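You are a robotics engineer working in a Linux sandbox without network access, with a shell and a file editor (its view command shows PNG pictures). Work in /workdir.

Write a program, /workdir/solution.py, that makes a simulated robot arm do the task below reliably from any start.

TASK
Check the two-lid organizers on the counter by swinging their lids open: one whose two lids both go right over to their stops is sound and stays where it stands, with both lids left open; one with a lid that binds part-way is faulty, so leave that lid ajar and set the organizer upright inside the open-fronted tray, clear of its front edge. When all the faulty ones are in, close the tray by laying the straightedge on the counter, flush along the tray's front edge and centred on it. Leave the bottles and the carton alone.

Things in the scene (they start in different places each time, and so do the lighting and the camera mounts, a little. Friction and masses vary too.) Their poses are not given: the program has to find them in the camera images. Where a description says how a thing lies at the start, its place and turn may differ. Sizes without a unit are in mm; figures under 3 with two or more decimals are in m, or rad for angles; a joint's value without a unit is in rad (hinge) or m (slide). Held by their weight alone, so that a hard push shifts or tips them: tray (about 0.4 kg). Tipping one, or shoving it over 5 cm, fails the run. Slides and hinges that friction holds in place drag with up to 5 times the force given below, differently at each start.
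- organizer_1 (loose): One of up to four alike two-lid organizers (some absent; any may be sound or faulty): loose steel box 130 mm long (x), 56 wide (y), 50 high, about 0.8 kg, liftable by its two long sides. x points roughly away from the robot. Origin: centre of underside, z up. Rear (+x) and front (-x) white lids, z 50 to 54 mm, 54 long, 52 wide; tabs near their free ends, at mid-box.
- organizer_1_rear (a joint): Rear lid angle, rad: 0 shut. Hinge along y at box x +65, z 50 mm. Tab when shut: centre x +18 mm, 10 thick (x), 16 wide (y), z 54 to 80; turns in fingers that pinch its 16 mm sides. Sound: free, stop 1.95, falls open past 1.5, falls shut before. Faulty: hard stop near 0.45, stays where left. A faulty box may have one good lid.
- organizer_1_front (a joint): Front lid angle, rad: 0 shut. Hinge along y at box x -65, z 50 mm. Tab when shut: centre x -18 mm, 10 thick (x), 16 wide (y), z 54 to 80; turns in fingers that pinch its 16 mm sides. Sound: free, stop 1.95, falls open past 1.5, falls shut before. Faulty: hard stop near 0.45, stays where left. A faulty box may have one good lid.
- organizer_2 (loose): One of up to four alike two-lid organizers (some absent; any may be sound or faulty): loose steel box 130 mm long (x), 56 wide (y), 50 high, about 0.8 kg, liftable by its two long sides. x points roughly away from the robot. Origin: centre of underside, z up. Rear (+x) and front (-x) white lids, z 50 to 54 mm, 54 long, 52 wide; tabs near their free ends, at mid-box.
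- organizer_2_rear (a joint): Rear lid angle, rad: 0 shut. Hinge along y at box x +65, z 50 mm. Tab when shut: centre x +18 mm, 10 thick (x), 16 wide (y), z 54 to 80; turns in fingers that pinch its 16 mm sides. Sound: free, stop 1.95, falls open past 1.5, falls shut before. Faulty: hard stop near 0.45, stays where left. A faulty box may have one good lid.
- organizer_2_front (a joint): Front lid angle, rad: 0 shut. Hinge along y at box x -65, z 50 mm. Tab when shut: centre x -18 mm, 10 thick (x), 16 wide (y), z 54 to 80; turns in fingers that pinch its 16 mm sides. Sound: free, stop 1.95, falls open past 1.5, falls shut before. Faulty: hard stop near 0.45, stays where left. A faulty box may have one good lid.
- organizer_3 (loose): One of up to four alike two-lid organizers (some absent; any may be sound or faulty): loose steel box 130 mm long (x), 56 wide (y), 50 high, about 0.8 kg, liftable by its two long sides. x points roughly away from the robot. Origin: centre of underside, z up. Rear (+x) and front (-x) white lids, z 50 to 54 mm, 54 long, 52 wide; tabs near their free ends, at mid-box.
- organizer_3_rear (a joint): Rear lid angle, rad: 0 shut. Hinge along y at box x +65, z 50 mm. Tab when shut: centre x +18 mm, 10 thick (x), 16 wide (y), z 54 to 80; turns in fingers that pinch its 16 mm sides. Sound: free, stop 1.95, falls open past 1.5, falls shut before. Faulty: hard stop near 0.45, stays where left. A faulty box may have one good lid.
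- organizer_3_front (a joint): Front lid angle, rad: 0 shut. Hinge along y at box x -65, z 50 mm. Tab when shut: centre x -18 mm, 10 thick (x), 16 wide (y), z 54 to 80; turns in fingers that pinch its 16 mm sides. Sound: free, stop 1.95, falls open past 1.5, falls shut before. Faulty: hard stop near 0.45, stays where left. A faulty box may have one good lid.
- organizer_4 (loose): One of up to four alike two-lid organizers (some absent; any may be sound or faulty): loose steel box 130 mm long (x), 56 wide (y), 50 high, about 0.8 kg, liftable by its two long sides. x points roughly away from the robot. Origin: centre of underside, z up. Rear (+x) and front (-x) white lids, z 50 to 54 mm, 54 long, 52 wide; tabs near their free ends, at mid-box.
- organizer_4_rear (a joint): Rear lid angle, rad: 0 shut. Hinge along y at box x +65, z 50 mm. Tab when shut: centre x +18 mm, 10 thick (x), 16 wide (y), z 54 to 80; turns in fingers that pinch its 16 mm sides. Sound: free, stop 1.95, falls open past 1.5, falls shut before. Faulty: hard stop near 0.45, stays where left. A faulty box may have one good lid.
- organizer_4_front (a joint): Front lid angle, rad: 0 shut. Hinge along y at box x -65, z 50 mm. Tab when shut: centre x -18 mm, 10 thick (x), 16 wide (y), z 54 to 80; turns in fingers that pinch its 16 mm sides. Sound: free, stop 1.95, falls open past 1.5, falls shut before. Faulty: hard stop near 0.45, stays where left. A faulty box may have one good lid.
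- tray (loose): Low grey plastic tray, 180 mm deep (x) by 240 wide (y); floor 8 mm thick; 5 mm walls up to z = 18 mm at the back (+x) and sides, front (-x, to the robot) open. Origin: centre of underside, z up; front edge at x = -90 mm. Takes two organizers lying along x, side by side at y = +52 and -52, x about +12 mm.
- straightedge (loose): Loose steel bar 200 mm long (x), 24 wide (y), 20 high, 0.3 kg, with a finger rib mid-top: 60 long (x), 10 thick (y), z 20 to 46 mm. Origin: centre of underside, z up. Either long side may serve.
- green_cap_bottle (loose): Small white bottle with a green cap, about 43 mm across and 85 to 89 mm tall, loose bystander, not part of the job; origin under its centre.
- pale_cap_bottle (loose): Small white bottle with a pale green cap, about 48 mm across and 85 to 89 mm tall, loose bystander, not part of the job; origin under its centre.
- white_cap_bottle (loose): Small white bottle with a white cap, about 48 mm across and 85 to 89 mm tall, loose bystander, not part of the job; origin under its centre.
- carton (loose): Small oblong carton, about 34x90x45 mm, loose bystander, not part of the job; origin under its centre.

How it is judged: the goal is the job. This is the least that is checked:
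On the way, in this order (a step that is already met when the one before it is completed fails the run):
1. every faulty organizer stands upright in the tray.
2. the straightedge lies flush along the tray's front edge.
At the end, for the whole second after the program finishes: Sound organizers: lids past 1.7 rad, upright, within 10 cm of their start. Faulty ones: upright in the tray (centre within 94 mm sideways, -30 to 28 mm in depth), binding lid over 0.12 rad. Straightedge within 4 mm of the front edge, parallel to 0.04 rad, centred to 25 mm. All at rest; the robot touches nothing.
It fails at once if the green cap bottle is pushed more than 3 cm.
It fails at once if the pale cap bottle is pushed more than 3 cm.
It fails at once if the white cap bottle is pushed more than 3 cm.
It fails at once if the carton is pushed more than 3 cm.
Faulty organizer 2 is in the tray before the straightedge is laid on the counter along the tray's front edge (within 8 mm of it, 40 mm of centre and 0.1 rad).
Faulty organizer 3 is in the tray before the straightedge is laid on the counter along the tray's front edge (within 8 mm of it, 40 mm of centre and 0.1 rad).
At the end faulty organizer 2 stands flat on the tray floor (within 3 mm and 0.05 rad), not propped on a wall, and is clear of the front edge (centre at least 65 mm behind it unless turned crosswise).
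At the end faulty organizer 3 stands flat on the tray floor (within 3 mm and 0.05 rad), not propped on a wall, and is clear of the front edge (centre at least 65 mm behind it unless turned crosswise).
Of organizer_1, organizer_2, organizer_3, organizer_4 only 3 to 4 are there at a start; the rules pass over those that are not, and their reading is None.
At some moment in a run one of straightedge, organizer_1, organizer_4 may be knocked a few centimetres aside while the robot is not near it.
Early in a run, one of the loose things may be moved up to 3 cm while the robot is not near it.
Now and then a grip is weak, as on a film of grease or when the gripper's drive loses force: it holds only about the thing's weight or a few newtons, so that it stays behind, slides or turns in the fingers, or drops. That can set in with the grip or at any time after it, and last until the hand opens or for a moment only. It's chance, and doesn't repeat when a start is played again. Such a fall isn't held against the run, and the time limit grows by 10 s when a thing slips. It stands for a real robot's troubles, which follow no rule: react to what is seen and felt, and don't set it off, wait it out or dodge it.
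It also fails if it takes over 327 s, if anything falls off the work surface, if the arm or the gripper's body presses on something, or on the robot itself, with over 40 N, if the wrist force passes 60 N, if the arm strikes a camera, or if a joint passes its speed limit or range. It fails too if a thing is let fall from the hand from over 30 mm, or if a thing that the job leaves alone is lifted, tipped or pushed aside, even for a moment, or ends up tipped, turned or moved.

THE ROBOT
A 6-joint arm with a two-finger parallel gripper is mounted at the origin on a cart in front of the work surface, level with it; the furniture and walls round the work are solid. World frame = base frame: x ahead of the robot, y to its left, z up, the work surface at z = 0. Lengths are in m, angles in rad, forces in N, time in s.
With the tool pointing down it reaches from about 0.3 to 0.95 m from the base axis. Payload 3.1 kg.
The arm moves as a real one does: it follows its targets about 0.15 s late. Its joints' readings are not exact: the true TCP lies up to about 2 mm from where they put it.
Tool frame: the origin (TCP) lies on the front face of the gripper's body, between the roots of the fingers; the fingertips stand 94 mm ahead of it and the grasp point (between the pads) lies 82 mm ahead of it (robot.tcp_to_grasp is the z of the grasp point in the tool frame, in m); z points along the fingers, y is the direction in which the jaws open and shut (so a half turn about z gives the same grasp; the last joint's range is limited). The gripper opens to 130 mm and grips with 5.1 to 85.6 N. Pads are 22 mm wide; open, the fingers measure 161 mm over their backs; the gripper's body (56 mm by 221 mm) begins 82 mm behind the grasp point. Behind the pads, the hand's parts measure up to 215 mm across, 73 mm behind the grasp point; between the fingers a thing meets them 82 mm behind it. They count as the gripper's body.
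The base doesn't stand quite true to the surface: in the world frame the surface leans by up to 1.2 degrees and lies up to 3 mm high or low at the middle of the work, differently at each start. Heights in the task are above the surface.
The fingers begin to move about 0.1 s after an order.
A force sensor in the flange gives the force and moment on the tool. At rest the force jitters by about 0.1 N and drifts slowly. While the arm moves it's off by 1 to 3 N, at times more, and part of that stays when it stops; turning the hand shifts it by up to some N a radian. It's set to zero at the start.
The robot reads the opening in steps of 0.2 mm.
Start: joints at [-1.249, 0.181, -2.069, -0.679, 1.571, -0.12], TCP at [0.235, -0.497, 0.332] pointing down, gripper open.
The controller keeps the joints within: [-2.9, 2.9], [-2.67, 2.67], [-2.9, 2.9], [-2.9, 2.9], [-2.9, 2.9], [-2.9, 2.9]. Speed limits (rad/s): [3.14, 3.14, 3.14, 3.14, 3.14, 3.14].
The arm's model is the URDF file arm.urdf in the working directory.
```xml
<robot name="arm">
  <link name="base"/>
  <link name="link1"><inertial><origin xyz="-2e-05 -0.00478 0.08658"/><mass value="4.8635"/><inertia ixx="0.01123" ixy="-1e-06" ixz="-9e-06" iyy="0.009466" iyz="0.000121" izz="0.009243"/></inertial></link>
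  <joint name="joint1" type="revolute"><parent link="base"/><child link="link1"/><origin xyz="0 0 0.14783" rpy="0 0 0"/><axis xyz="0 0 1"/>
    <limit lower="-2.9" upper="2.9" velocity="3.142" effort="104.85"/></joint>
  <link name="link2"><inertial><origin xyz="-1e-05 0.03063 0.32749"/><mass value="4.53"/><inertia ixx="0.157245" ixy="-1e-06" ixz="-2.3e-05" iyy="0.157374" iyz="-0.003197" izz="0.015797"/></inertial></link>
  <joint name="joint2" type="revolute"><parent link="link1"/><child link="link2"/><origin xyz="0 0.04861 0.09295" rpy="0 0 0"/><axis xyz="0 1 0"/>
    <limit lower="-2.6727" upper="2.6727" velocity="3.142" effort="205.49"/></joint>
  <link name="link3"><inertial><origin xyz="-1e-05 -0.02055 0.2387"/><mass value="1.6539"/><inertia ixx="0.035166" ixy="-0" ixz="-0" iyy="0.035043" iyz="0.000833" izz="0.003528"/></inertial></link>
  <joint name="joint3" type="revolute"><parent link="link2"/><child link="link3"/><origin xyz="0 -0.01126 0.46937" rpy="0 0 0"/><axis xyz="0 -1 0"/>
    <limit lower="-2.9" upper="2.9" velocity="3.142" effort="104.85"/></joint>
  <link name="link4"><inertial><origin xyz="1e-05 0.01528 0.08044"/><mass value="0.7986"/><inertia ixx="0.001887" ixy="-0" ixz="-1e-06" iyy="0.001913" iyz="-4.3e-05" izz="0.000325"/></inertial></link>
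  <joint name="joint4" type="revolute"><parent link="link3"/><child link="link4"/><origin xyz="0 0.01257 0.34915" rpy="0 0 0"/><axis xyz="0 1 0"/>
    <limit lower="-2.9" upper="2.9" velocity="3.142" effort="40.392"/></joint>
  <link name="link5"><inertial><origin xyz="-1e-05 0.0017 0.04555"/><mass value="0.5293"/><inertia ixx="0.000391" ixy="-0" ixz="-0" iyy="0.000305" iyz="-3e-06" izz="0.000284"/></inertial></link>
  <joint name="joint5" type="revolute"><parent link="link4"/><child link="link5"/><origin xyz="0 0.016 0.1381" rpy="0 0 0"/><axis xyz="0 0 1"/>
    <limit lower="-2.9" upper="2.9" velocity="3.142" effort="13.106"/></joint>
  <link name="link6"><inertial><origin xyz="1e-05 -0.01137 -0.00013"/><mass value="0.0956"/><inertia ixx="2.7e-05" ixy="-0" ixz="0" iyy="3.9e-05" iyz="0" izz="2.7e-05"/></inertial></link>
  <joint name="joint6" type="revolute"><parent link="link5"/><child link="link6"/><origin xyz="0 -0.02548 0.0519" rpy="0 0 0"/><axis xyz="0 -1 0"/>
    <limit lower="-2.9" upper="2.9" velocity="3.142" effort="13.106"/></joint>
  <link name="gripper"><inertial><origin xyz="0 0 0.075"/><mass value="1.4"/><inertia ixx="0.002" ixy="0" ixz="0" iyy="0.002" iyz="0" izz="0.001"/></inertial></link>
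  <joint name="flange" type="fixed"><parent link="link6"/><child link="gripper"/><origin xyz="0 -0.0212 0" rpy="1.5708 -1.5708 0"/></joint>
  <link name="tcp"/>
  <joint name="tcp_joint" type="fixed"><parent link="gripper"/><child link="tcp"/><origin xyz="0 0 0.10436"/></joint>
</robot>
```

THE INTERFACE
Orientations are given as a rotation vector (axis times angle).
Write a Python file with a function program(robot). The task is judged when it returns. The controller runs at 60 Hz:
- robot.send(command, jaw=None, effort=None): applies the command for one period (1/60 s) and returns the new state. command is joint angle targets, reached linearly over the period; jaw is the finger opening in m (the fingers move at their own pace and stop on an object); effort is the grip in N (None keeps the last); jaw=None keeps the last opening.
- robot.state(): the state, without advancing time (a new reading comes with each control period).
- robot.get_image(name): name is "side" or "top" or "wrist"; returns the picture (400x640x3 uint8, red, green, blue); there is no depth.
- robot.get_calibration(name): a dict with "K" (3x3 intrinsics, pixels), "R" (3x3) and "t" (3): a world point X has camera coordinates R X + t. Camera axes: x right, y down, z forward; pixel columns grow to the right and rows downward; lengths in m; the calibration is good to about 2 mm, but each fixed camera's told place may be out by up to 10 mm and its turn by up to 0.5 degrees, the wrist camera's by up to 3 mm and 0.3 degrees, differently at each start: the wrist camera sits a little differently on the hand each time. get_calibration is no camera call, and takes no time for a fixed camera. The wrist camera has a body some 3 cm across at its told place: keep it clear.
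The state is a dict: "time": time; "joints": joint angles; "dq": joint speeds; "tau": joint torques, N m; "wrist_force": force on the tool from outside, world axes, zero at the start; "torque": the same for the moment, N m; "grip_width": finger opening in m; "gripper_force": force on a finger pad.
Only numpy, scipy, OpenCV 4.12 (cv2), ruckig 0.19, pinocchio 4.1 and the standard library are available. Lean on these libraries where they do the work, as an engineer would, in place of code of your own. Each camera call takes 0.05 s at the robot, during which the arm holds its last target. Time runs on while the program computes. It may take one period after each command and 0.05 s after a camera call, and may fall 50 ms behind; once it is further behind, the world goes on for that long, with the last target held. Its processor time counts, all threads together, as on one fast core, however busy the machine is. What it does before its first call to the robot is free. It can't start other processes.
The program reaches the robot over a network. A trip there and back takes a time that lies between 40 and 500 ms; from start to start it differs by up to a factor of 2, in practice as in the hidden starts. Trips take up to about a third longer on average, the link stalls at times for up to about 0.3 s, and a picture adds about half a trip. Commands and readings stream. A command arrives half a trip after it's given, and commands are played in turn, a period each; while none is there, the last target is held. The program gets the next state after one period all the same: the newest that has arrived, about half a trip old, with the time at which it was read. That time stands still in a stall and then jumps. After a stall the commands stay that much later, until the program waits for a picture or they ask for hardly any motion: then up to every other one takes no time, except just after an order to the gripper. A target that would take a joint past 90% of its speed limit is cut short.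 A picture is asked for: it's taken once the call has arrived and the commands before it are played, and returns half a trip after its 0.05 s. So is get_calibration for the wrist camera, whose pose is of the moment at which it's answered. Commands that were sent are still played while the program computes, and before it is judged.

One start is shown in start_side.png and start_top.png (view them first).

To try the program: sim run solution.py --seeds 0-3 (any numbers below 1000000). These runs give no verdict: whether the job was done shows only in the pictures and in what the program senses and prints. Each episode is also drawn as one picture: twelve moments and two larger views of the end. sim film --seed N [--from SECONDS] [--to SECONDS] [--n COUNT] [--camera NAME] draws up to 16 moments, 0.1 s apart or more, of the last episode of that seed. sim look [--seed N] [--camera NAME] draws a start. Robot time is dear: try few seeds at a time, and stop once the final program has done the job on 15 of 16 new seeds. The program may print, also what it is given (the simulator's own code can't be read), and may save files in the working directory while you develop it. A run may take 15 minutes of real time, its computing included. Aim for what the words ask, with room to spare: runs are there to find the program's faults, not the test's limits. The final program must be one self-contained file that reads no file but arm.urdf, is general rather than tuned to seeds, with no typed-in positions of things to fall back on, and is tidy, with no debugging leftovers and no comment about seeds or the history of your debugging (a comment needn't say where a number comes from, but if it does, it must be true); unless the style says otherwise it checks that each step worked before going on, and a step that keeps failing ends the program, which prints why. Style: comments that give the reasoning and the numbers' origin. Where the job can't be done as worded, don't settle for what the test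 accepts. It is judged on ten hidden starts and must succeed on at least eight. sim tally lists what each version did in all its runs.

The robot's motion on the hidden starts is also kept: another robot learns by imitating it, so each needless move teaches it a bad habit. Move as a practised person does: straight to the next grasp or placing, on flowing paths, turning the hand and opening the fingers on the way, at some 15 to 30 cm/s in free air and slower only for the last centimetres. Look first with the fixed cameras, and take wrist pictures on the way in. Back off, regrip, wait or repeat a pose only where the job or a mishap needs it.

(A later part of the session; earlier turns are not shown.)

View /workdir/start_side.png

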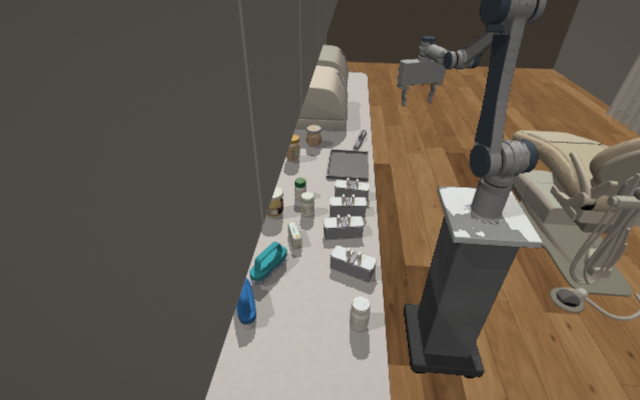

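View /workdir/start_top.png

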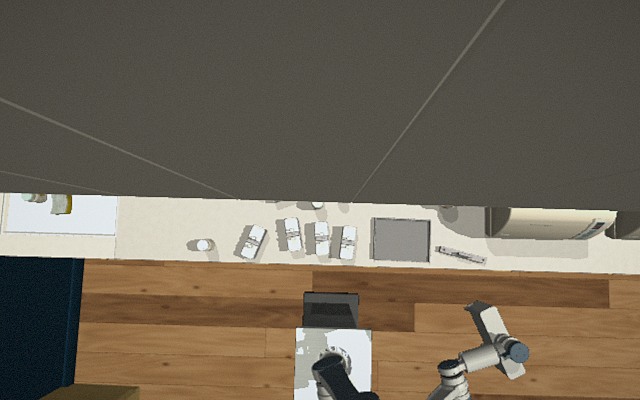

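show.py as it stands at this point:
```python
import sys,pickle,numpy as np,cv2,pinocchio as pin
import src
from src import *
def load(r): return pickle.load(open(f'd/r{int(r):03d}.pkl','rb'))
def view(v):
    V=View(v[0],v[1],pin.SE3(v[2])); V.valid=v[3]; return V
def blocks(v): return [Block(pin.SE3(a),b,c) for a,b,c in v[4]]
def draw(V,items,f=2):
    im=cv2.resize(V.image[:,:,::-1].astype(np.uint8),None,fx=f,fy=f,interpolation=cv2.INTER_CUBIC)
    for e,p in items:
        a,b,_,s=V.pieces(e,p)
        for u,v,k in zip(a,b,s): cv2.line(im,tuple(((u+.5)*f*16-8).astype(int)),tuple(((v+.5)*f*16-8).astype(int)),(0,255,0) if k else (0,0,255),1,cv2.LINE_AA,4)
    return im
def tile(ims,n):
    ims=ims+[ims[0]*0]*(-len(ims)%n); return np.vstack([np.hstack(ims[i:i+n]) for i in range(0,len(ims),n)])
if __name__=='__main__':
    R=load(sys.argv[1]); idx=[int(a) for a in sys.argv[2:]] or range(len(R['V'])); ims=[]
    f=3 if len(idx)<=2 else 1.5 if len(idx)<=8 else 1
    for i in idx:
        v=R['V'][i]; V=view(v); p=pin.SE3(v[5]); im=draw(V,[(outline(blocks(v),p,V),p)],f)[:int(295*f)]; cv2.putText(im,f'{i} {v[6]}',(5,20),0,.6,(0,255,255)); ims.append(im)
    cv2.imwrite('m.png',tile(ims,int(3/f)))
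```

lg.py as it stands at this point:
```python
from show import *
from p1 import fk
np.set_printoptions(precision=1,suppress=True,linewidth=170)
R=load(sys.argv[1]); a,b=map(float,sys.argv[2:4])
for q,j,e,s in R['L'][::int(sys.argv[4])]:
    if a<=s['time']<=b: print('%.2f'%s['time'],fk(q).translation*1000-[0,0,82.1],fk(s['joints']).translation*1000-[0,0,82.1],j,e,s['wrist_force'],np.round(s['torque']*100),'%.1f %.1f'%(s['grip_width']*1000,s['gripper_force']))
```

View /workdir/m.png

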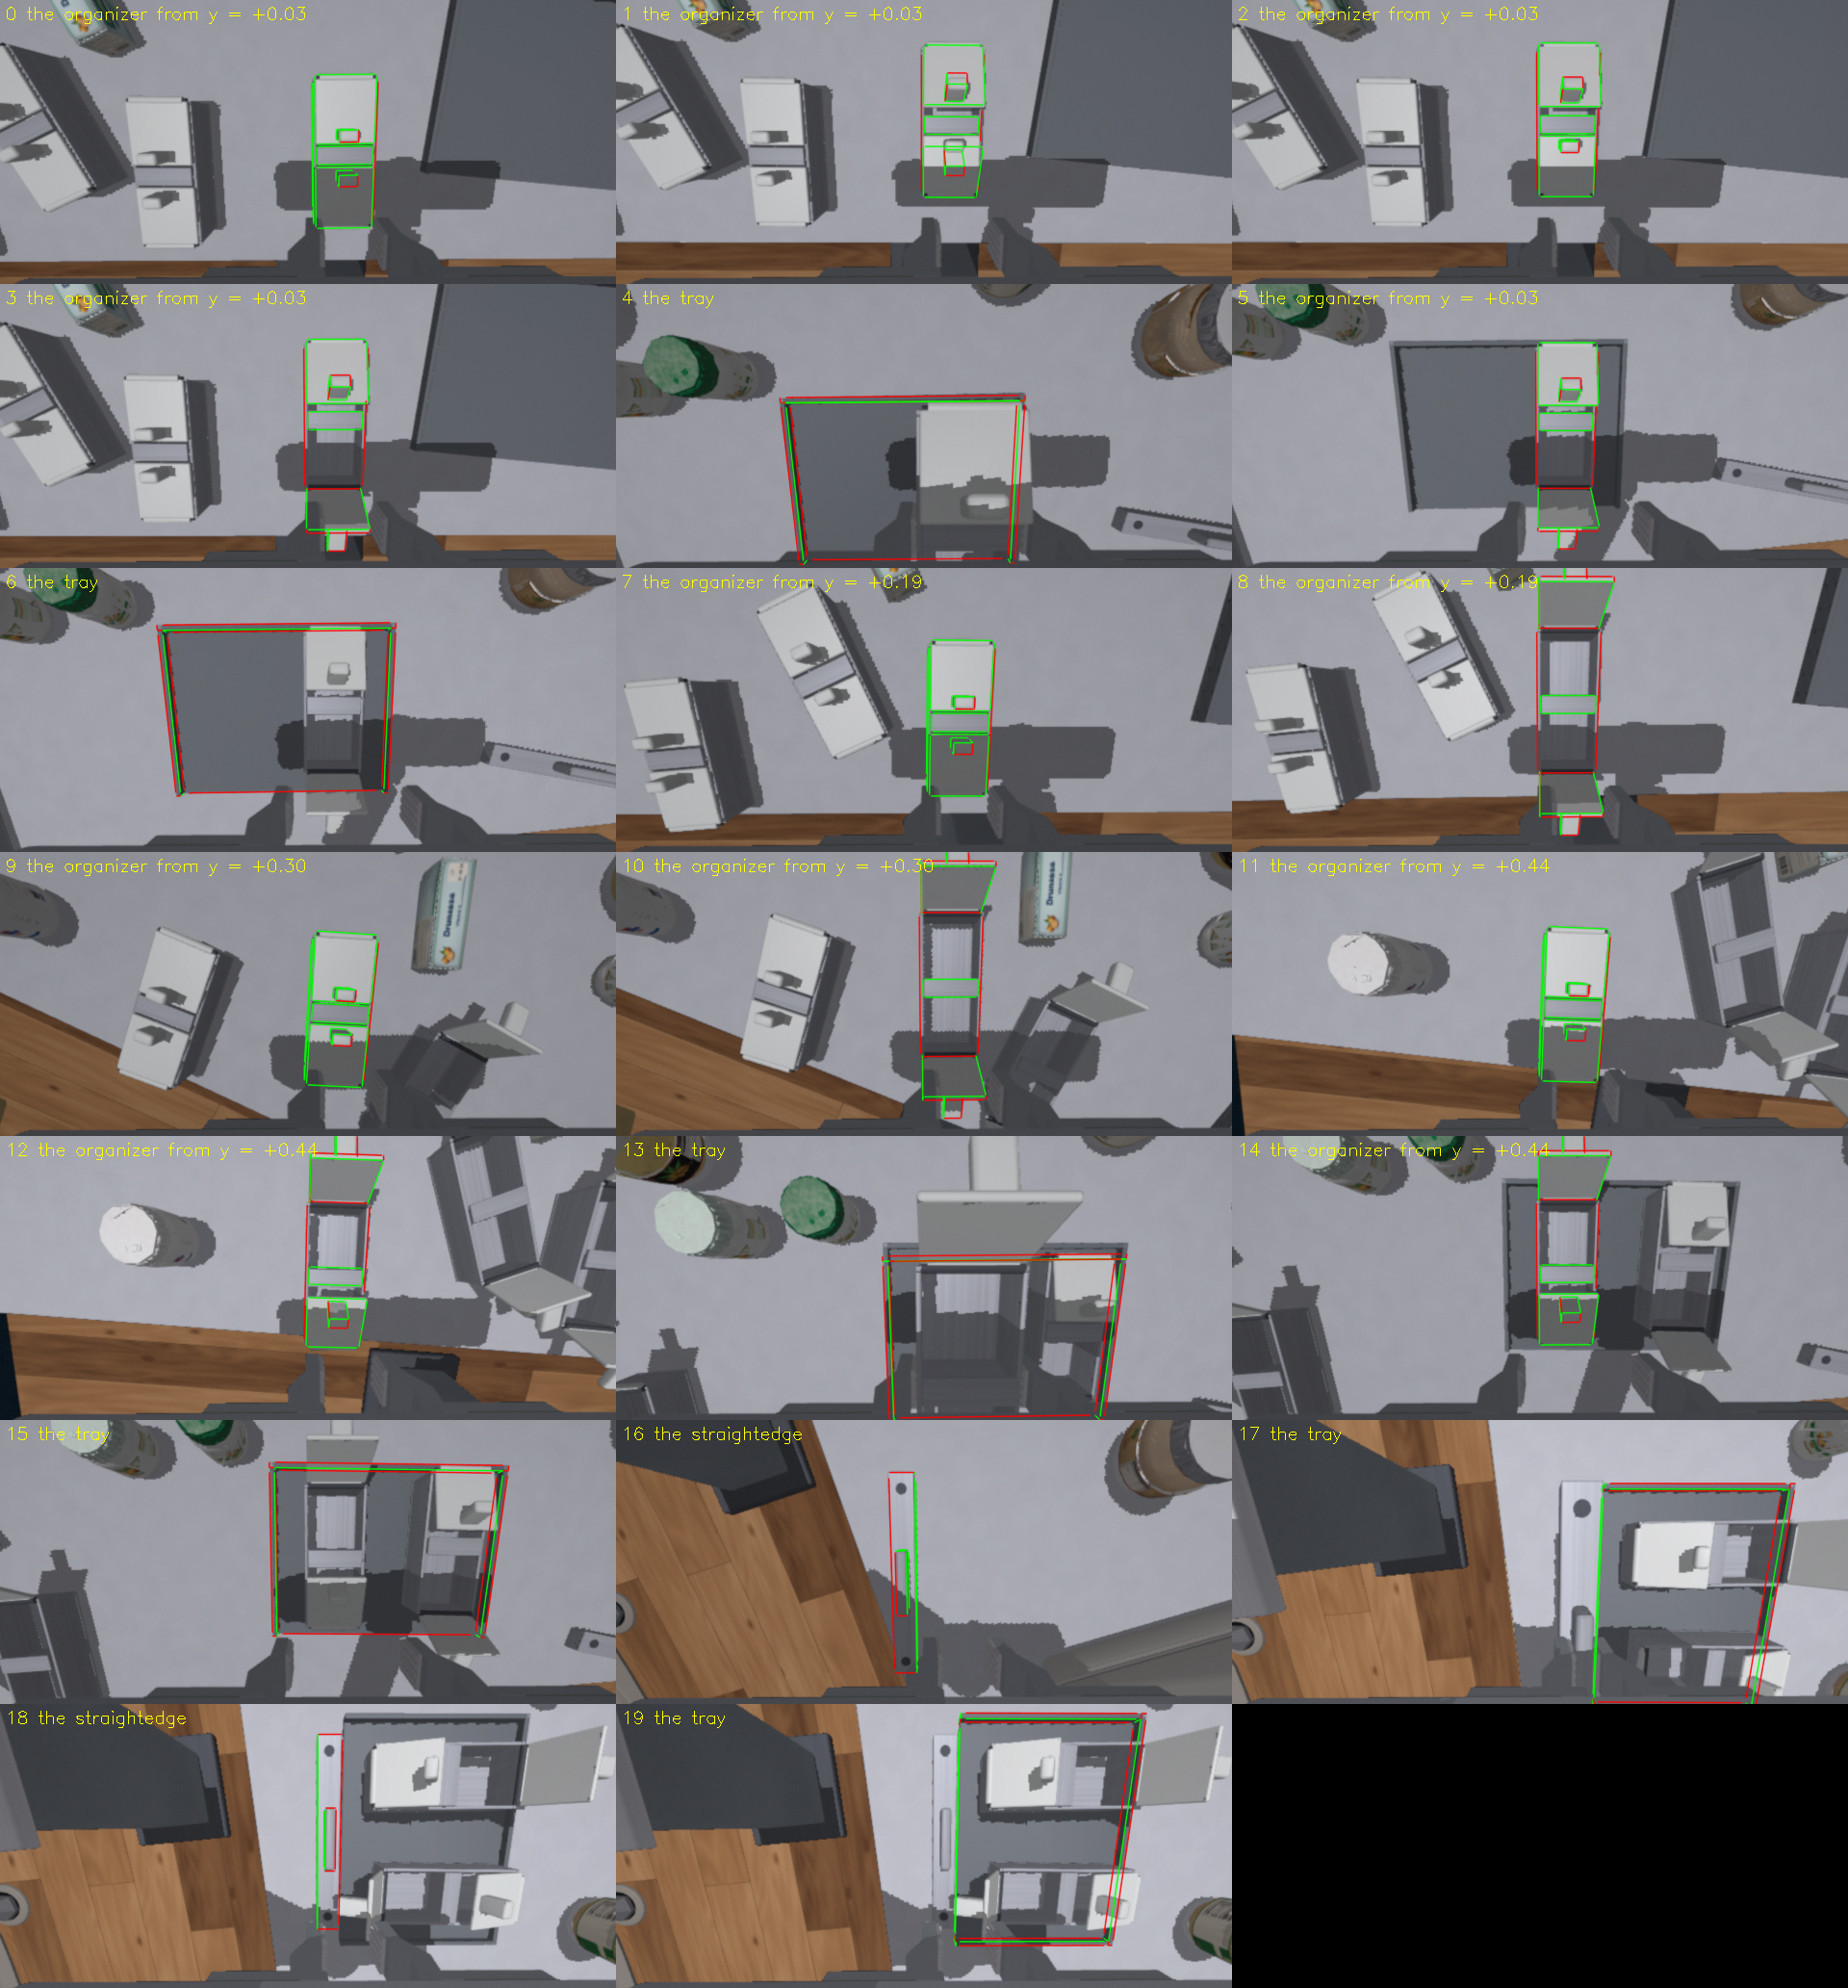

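```bash
cd /workdir; cat > pl.py <<'E'
from show import *
ims=[]
for r in sys.argv[1:]:
    R=load(r); im=np.full((330,470,3),255,np.uint8)
    X=lambda a:int(20+a*230); Y=lambda f:int(230-f*24)
    for f in (0,2,4,6,8): cv2.line(im,(0,Y(f)),(470,Y(f)),(200,200,200))
    for a in (.45,.62,1.2): cv2.line(im,(X(a),0),(X(a),330),(200,200,200))
    for T in R['T']:
        T=np.array(T)
        if len(T) and T.shape[1]==9:
            T=T[:T[:,2].argmax()+1]
            cv2.polylines(im,[np.array([(X(a),Y(f)) for a,f in T[:,2:4]])],False,(0,140,0) if T[-1,1]>1.5 else (0,0,220),1,cv2.LINE_AA)
    cv2.putText(im,r,(400,20),0,.6,0); ims.append(im)
cv2.imwrite('m2.png',tile(ims,min(4,len(ims))))
E
python3 pl.py 2; python3 lg.py 2 82 84 3; python3 lg.py 2 70.3 71.6 3; python3 show.py 2 18 19
```

View /workdir/m2.png

View /workdir/m.png

```text
82.04 [ 488.7 -182.9   33. ] [ 489.5 -183.3   37.3] 0.0 25.0 [ -8.2 -16.7  -2.7] [-56.  29.  18.] 9.9 25.0
82.09 [ 488.7 -182.9   32.2] [ 489.6 -183.3   36.6] 0.0 25.0 [ -8.4 -16.5  -3. ] [-56.  29.  17.] 9.9 25.0
82.14 [ 488.7 -182.9   31.7] [ 489.6 -183.3   35.9] 0.0 25.0 [ -8.6 -16.3  -2.6] [-56.  29.  17.] 9.9 25.0
82.19 [ 488.7 -182.9   31.7] [ 489.5 -183.2   35. ] 0.0 25.0 [ -8.2 -16.2  -2. ] [-54.  29.  17.] 9.9 25.0
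82.24 [ 488.7 -182.9   31.7] [ 489.3 -183.1   34.1] 0.0 25.0 [ -7.8 -15.4  -2.8] [-54.  28.  15.] 9.9 25.0
82.29 [ 488.7 -182.9   31.7] [ 489.3 -183.1   33.5] 0.0 25.0 [-10.4 -13.6   5.5] [ -1. 112.  17.] 9.9 25.0
82.34 [ 488.7 -182.9   31.8] [ 489.3 -183.1   33.5] 0.0 25.0 [-14.3 -12.5  12.7] [ 26. 187.  16.] 9.9 25.1
82.38 [ 488.7 -182.9   32.5] [ 489.2 -183.    33.5] 0.0 25.0 [-15.3 -11.9  14.7] [ 40. 212.  16.] 9.9 25.1
82.43 [ 488.7 -182.9   33.3] [ 489.2 -183.    33.5] 0.0 25.0 [-15.7 -11.7  15.5] [ 45. 222.  15.] 9.9 25.1
82.49 [ 488.7 -182.9   33.5] [ 489.2 -183.    33.5] 0.0 25.0 [-15.8 -11.7  15.5] [ 46. 225.  17.] 9.9 25.1
82.54 [ 488.7 -182.9   33.5] [ 489.2 -183.    33.5] 0.0 25.0 [-15.5 -12.   15.3] [ 44. 220.  17.] 9.9 25.1
82.58 [ 489.2 -182.9   33.6] [ 489.2 -183.    33.5] 0.0 25.0 [-15.7 -12.   15.7] [ 44. 220.  16.] 9.9 25.1
82.64 [ 489.9 -183.    33.7] [ 489.2 -183.    33.5] 0.0 25.0 [-14.8 -12.5  12.1] [ 34. 202.  16.] 9.9 25.1
82.69 [ 490.7 -183.1   33.8] [ 489.2 -183.    33.5] 0.0 25.0 [-13.4 -13.4   9.9] [ 15. 165.  17.] 9.9 25.0
82.74 [ 491.4 -183.1   33.9] [ 489.1 -183.    33.5] 0.0 25.0 [-12.1 -14.4   8.7] [ -2. 129.  18.] 9.9 25.0
82.79 [ 492.2 -183.2   34. ] [ 489.1 -183.    33.5] 0.0 25.0 [-10.3 -15.4   8.4] [-23.  90.  19.] 9.9 25.0
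82.84 [ 492.6 -183.2   34. ] [ 489.2 -182.9   33.5] 0.0 25.0 [-11.1 -15.1   9.7] [-11. 115.  19.] 9.9 25.0
82.88 [ 492.7 -183.3   34. ] [ 489.4 -182.9   33.5] 0.0 25.0 [-13.1 -13.8  12.3] [ 11. 159.  18.] 9.9 25.0
82.94 [ 492.7 -183.3   34. ] [ 489.6 -182.9   33.5] 0.028 25.0 [-17.  -11.9  16.4] [ 57. 241.  18.] 9.9 25.0
82.99 [ 492.7 -183.3   34. ] [ 489.7 -182.8   33.4] 0.028 25.0 [-20.1 -10.1  19.7] [ 88. 299.  18.] 9.9 25.0
83.04 [ 492.7 -183.3   34. ] [ 489.8 -182.8   33.4] 0.028 25.0 [-22.1 -10.4  21.6] [ 92. 346.  16.] 9.9 25.0
83.09 [ 492.7 -183.3   34. ] [ 489.9 -182.8   33.5] 0.028 25.0 [-23.1 -10.2  22.1] [ 92. 367.  15.] 9.9 25.0
83.13 [ 492.7 -183.3   34.1] [ 490.7 -183.    33.2] 0.028 25.0 [ -6.5 -16.7  -2.4] [-59.  18.  18.] 13.3 0.0
83.19 [ 492.7 -183.3   35. ] [ 491.8 -183.2   33.8] 0.028 25.0 [ -7.1 -16.4  -0.1] [-60.  20.  16.] 23.2 0.0
83.24 [ 492.7 -183.3   37.4] [ 492.1 -183.    33.9] 0.028 25.0 [ -7.3 -15.8   0.1] [-51.  24.  16.] 26.3 0.0
83.29 [ 492.7 -183.3   41.9] [ 492.3 -183.    33.8] 0.028 25.0 [ -7.6 -16.1  -0.2] [-55.  28.  16.] 27.5 0.0
83.34 [ 492.7 -183.3   48.6] [ 492.3 -183.    33.7] 0.028 25.0 [ -7.9 -15.8   0.2] [-54.  27.  17.] 27.9 0.0
83.39 [ 492.7 -183.3   57.6] [ 492.2 -183.    33.7] 0.028 25.0 [ -8.5 -15.5  -1. ] [-53.  29.  16.] 27.9 0.0
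83.44 [ 492.7 -183.3   68.5] [ 492.1 -182.9   34.9] 0.028 25.0 [ -8.7 -15.3  -1. ] [-54.  30.  17.] 27.9 0.0
83.49 [ 492.7 -183.3   80.6] [ 492.1 -182.9   37.7] 0.028 25.0 [ -7.7 -16.1  -1.1] [-55.  26.  17.] 28.1 0.0
83.54 [ 492.7 -183.3   93. ] [ 492.1 -183.    42.4] 0.028 25.0 [ -7.6 -14.5  -1.3] [-52.  28.  15.] 28.1 0.0
83.59 [ 492.7 -183.3  105.1] [ 492.2 -183.    49.2] 0.028 25.0 [ -8.4 -15.7  -2.5] [-54.  29.  16.] 28.1 0.0
83.64 [ 492.7 -183.3  116.1] [ 492.3 -183.1   57.8] 0.028 25.0 [ -7.8 -17.   -1.6] [-54.  27.  17.] 28.1 0.0
83.68 [ 492.7 -183.4  125.4] [ 492.5 -183.1   66.3] 0.028 25.0 [ -8.7 -17.1  -0.3] [-56.  28.  16.] 28.1 0.0
83.74 [ 492.6 -184.1  132.8] [ 492.7 -183.3   79.5] 0.028 25.0 [ -8.3 -15.2  -0.6] [-55.  26.  18.] 28.1 0.0
83.79 [ 492.4 -186.1  138.8] [ 492.9 -183.3   91.3] 0.028 25.0 [ -7.4 -15.8   0.2] [-53.  26.  17.] 28.1 0.0
83.84 [ 492.  -189.9  143.8] [ 493.  -183.4  102.9] 0.028 25.0 [ -7.9 -16.2   0.3] [-52.  27.  16.] 28.1 0.0
83.88 [ 491.5 -195.5  148.4] [ 493.1 -183.5  111.8] 0.028 25.0 [ -7.8 -16.1   1.7] [-54.  29.  17.] 28.1 0.0
83.94 [ 490.8 -202.4  152.9] [ 493.2 -183.5  122.7] 0.028 25.0 [ -8.1 -14.4   0.8] [-49.  28.  17.] 28.1 0.0
83.98 [ 490.1 -209.9  157.8] [ 493.2 -184.   129.2] 0.028 25.0 [ -8.1 -15.1   0.9] [-47.  27.  16.] 28.1 0.0
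70.34 [ 598.1 -137.4   43.6] [ 598.1 -137.5   48. ] 0.044 25.0 [-9.3 -2.7 -8.2] [-6. 31.  8.] 56.0 25.0
70.38 [ 598.1 -137.4   42.9] [ 598.2 -137.5   47.2] 0.044 25.0 [-8.7 -2.4 -7.8] [-5. 29.  6.] 56.0 25.0
70.43 [ 598.1 -137.4   42.2] [ 598.2 -137.5   46.4] 0.044 25.0 [-9.  -2.1 -8.2] [-6. 29.  8.] 56.0 25.0
70.49 [ 598.1 -137.4   41.7] [ 598.2 -137.5   45.5] 0.044 25.0 [-8.5 -1.6 -7.9] [-3. 30.  8.] 56.0 25.0
70.54 [ 598.1 -137.4   41.6] [ 598.2 -137.5   44.7] 0.044 25.0 [-8.5 -2.1 -8. ] [-5. 31.  7.] 56.0 25.0
70.59 [ 598.1 -137.4   41.6] [ 598.2 -137.5   43.9] 0.044 25.0 [-8.6 -2.4 -7.8] [-6. 31.  9.] 56.0 25.0
70.64 [ 598.1 -137.4   41.6] [ 598.2 -137.5   43.1] 0.044 25.0 [-8.9 -2.9 -8.2] [-8. 30.  7.] 56.0 25.0
70.69 [ 598.1 -137.4   41.6] [ 598.2 -137.5   42.6] 0.044 25.0 [-9.1 -3.  -6.4] [ 4. 51.  8.] 56.0 25.0
70.74 [ 598.1 -137.4   41.6] [ 598.2 -137.5   42.5] 0.044 25.0 [-12.5  -1.9  -1.7] [ 31. 119.   8.] 56.0 25.0
70.79 [ 598.1 -137.4   41.8] [ 598.2 -137.5   42.5] 0.044 25.0 [-13.4  -2.1  -0.5] [ 36. 137.   8.] 56.0 25.0
70.84 [ 598.1 -137.4   42.2] [ 598.2 -137.5   42.5] 0.044 25.0 [-14.1  -2.    0.5] [ 42. 150.  11.] 56.0 25.0
70.88 [ 598.1 -137.4   42.5] [ 598.2 -137.5   42.5] 0.044 25.0 [-14.3  -1.8   1.4] [ 47. 161.  11.] 56.0 25.0
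70.94 [ 598.1 -137.4   42.5] [ 598.2 -137.5   42.4] 0.066 25.0 [-14.7  -1.7   1.7] [ 49. 167.  11.] 56.0 25.0
70.99 [ 598.1 -137.4   42.5] [ 598.2 -137.5   42.4] 0.066 25.0 [-14.8  -1.5   1.6] [ 49. 166.  10.] 56.0 25.0
71.04 [ 598.1 -137.4   42.5] [ 598.2 -137.5   42.4] 0.066 25.0 [-14.7  -1.9   1.7] [ 49. 166.  10.] 56.0 25.0
71.09 [ 598.1 -137.4   42.5] [ 598.2 -137.5   42.4] 0.066 25.0 [-14.5  -1.7   1.9] [ 49. 167.  11.] 56.0 25.0
71.14 [ 598.1 -137.4   42.5] [ 598.5 -137.7   42.7] 0.066 25.0 [-8.4 -3.5 -0.6] [-15.  21.   7.] 58.1 0.0
71.18 [ 598.1 -137.4   43. ] [ 598.6 -137.7   42.9] 0.066 25.0 [-8.9 -3.3  0.8] [-13.  28.   7.] 62.6 0.0
71.24 [ 598.1 -137.4   44.8] [ 598.6 -137.7   42.9] 0.066 25.0 [-8.6 -3.2  0.3] [-13.  24.   8.] 64.9 0.0
71.28 [ 598.1 -137.4   48.6] [ 598.5 -137.7   42.8] 0.066 25.0 [-9.5 -3.  -0.4] [-9. 35.  7.] 65.5 0.0
71.33 [ 598.1 -137.4   54.6] [ 598.6 -137.7   42.9] 0.066 25.0 [-9.1 -2.7  0.5] [-12.  29.   7.] 65.9 0.0
71.39 [ 598.1 -137.4   62.8] [ 598.4 -137.6   42.7] 0.066 25.0 [-8.7 -2.9 -0.3] [-11.  29.   6.] 65.9 0.0
71.44 [ 598.1 -137.4   73. ] [ 598.1 -137.5   43.2] 0.066 25.0 [-8.4 -3.  -0.8] [-11.  29.   7.] 65.9 0.0
71.49 [ 598.1 -137.4   84.5] [ 597.7 -137.3   45.1] 0.066 25.0 [-8.6 -2.9 -1.1] [-9. 29.  6.] 65.9 0.0
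71.54 [ 598.1 -137.4   96.5] [ 597.1 -137.2   48.8] 0.066 25.0 [-9.7 -2.9 -1.9] [-8. 35.  7.] 65.9 0.0
71.59 [ 598.1 -137.4  108.2] [ 597.1 -137.2   54.8] 0.066 25.0 [-9.8 -3.5 -1.2] [-10.  32.   8.] 65.9 0.0
```

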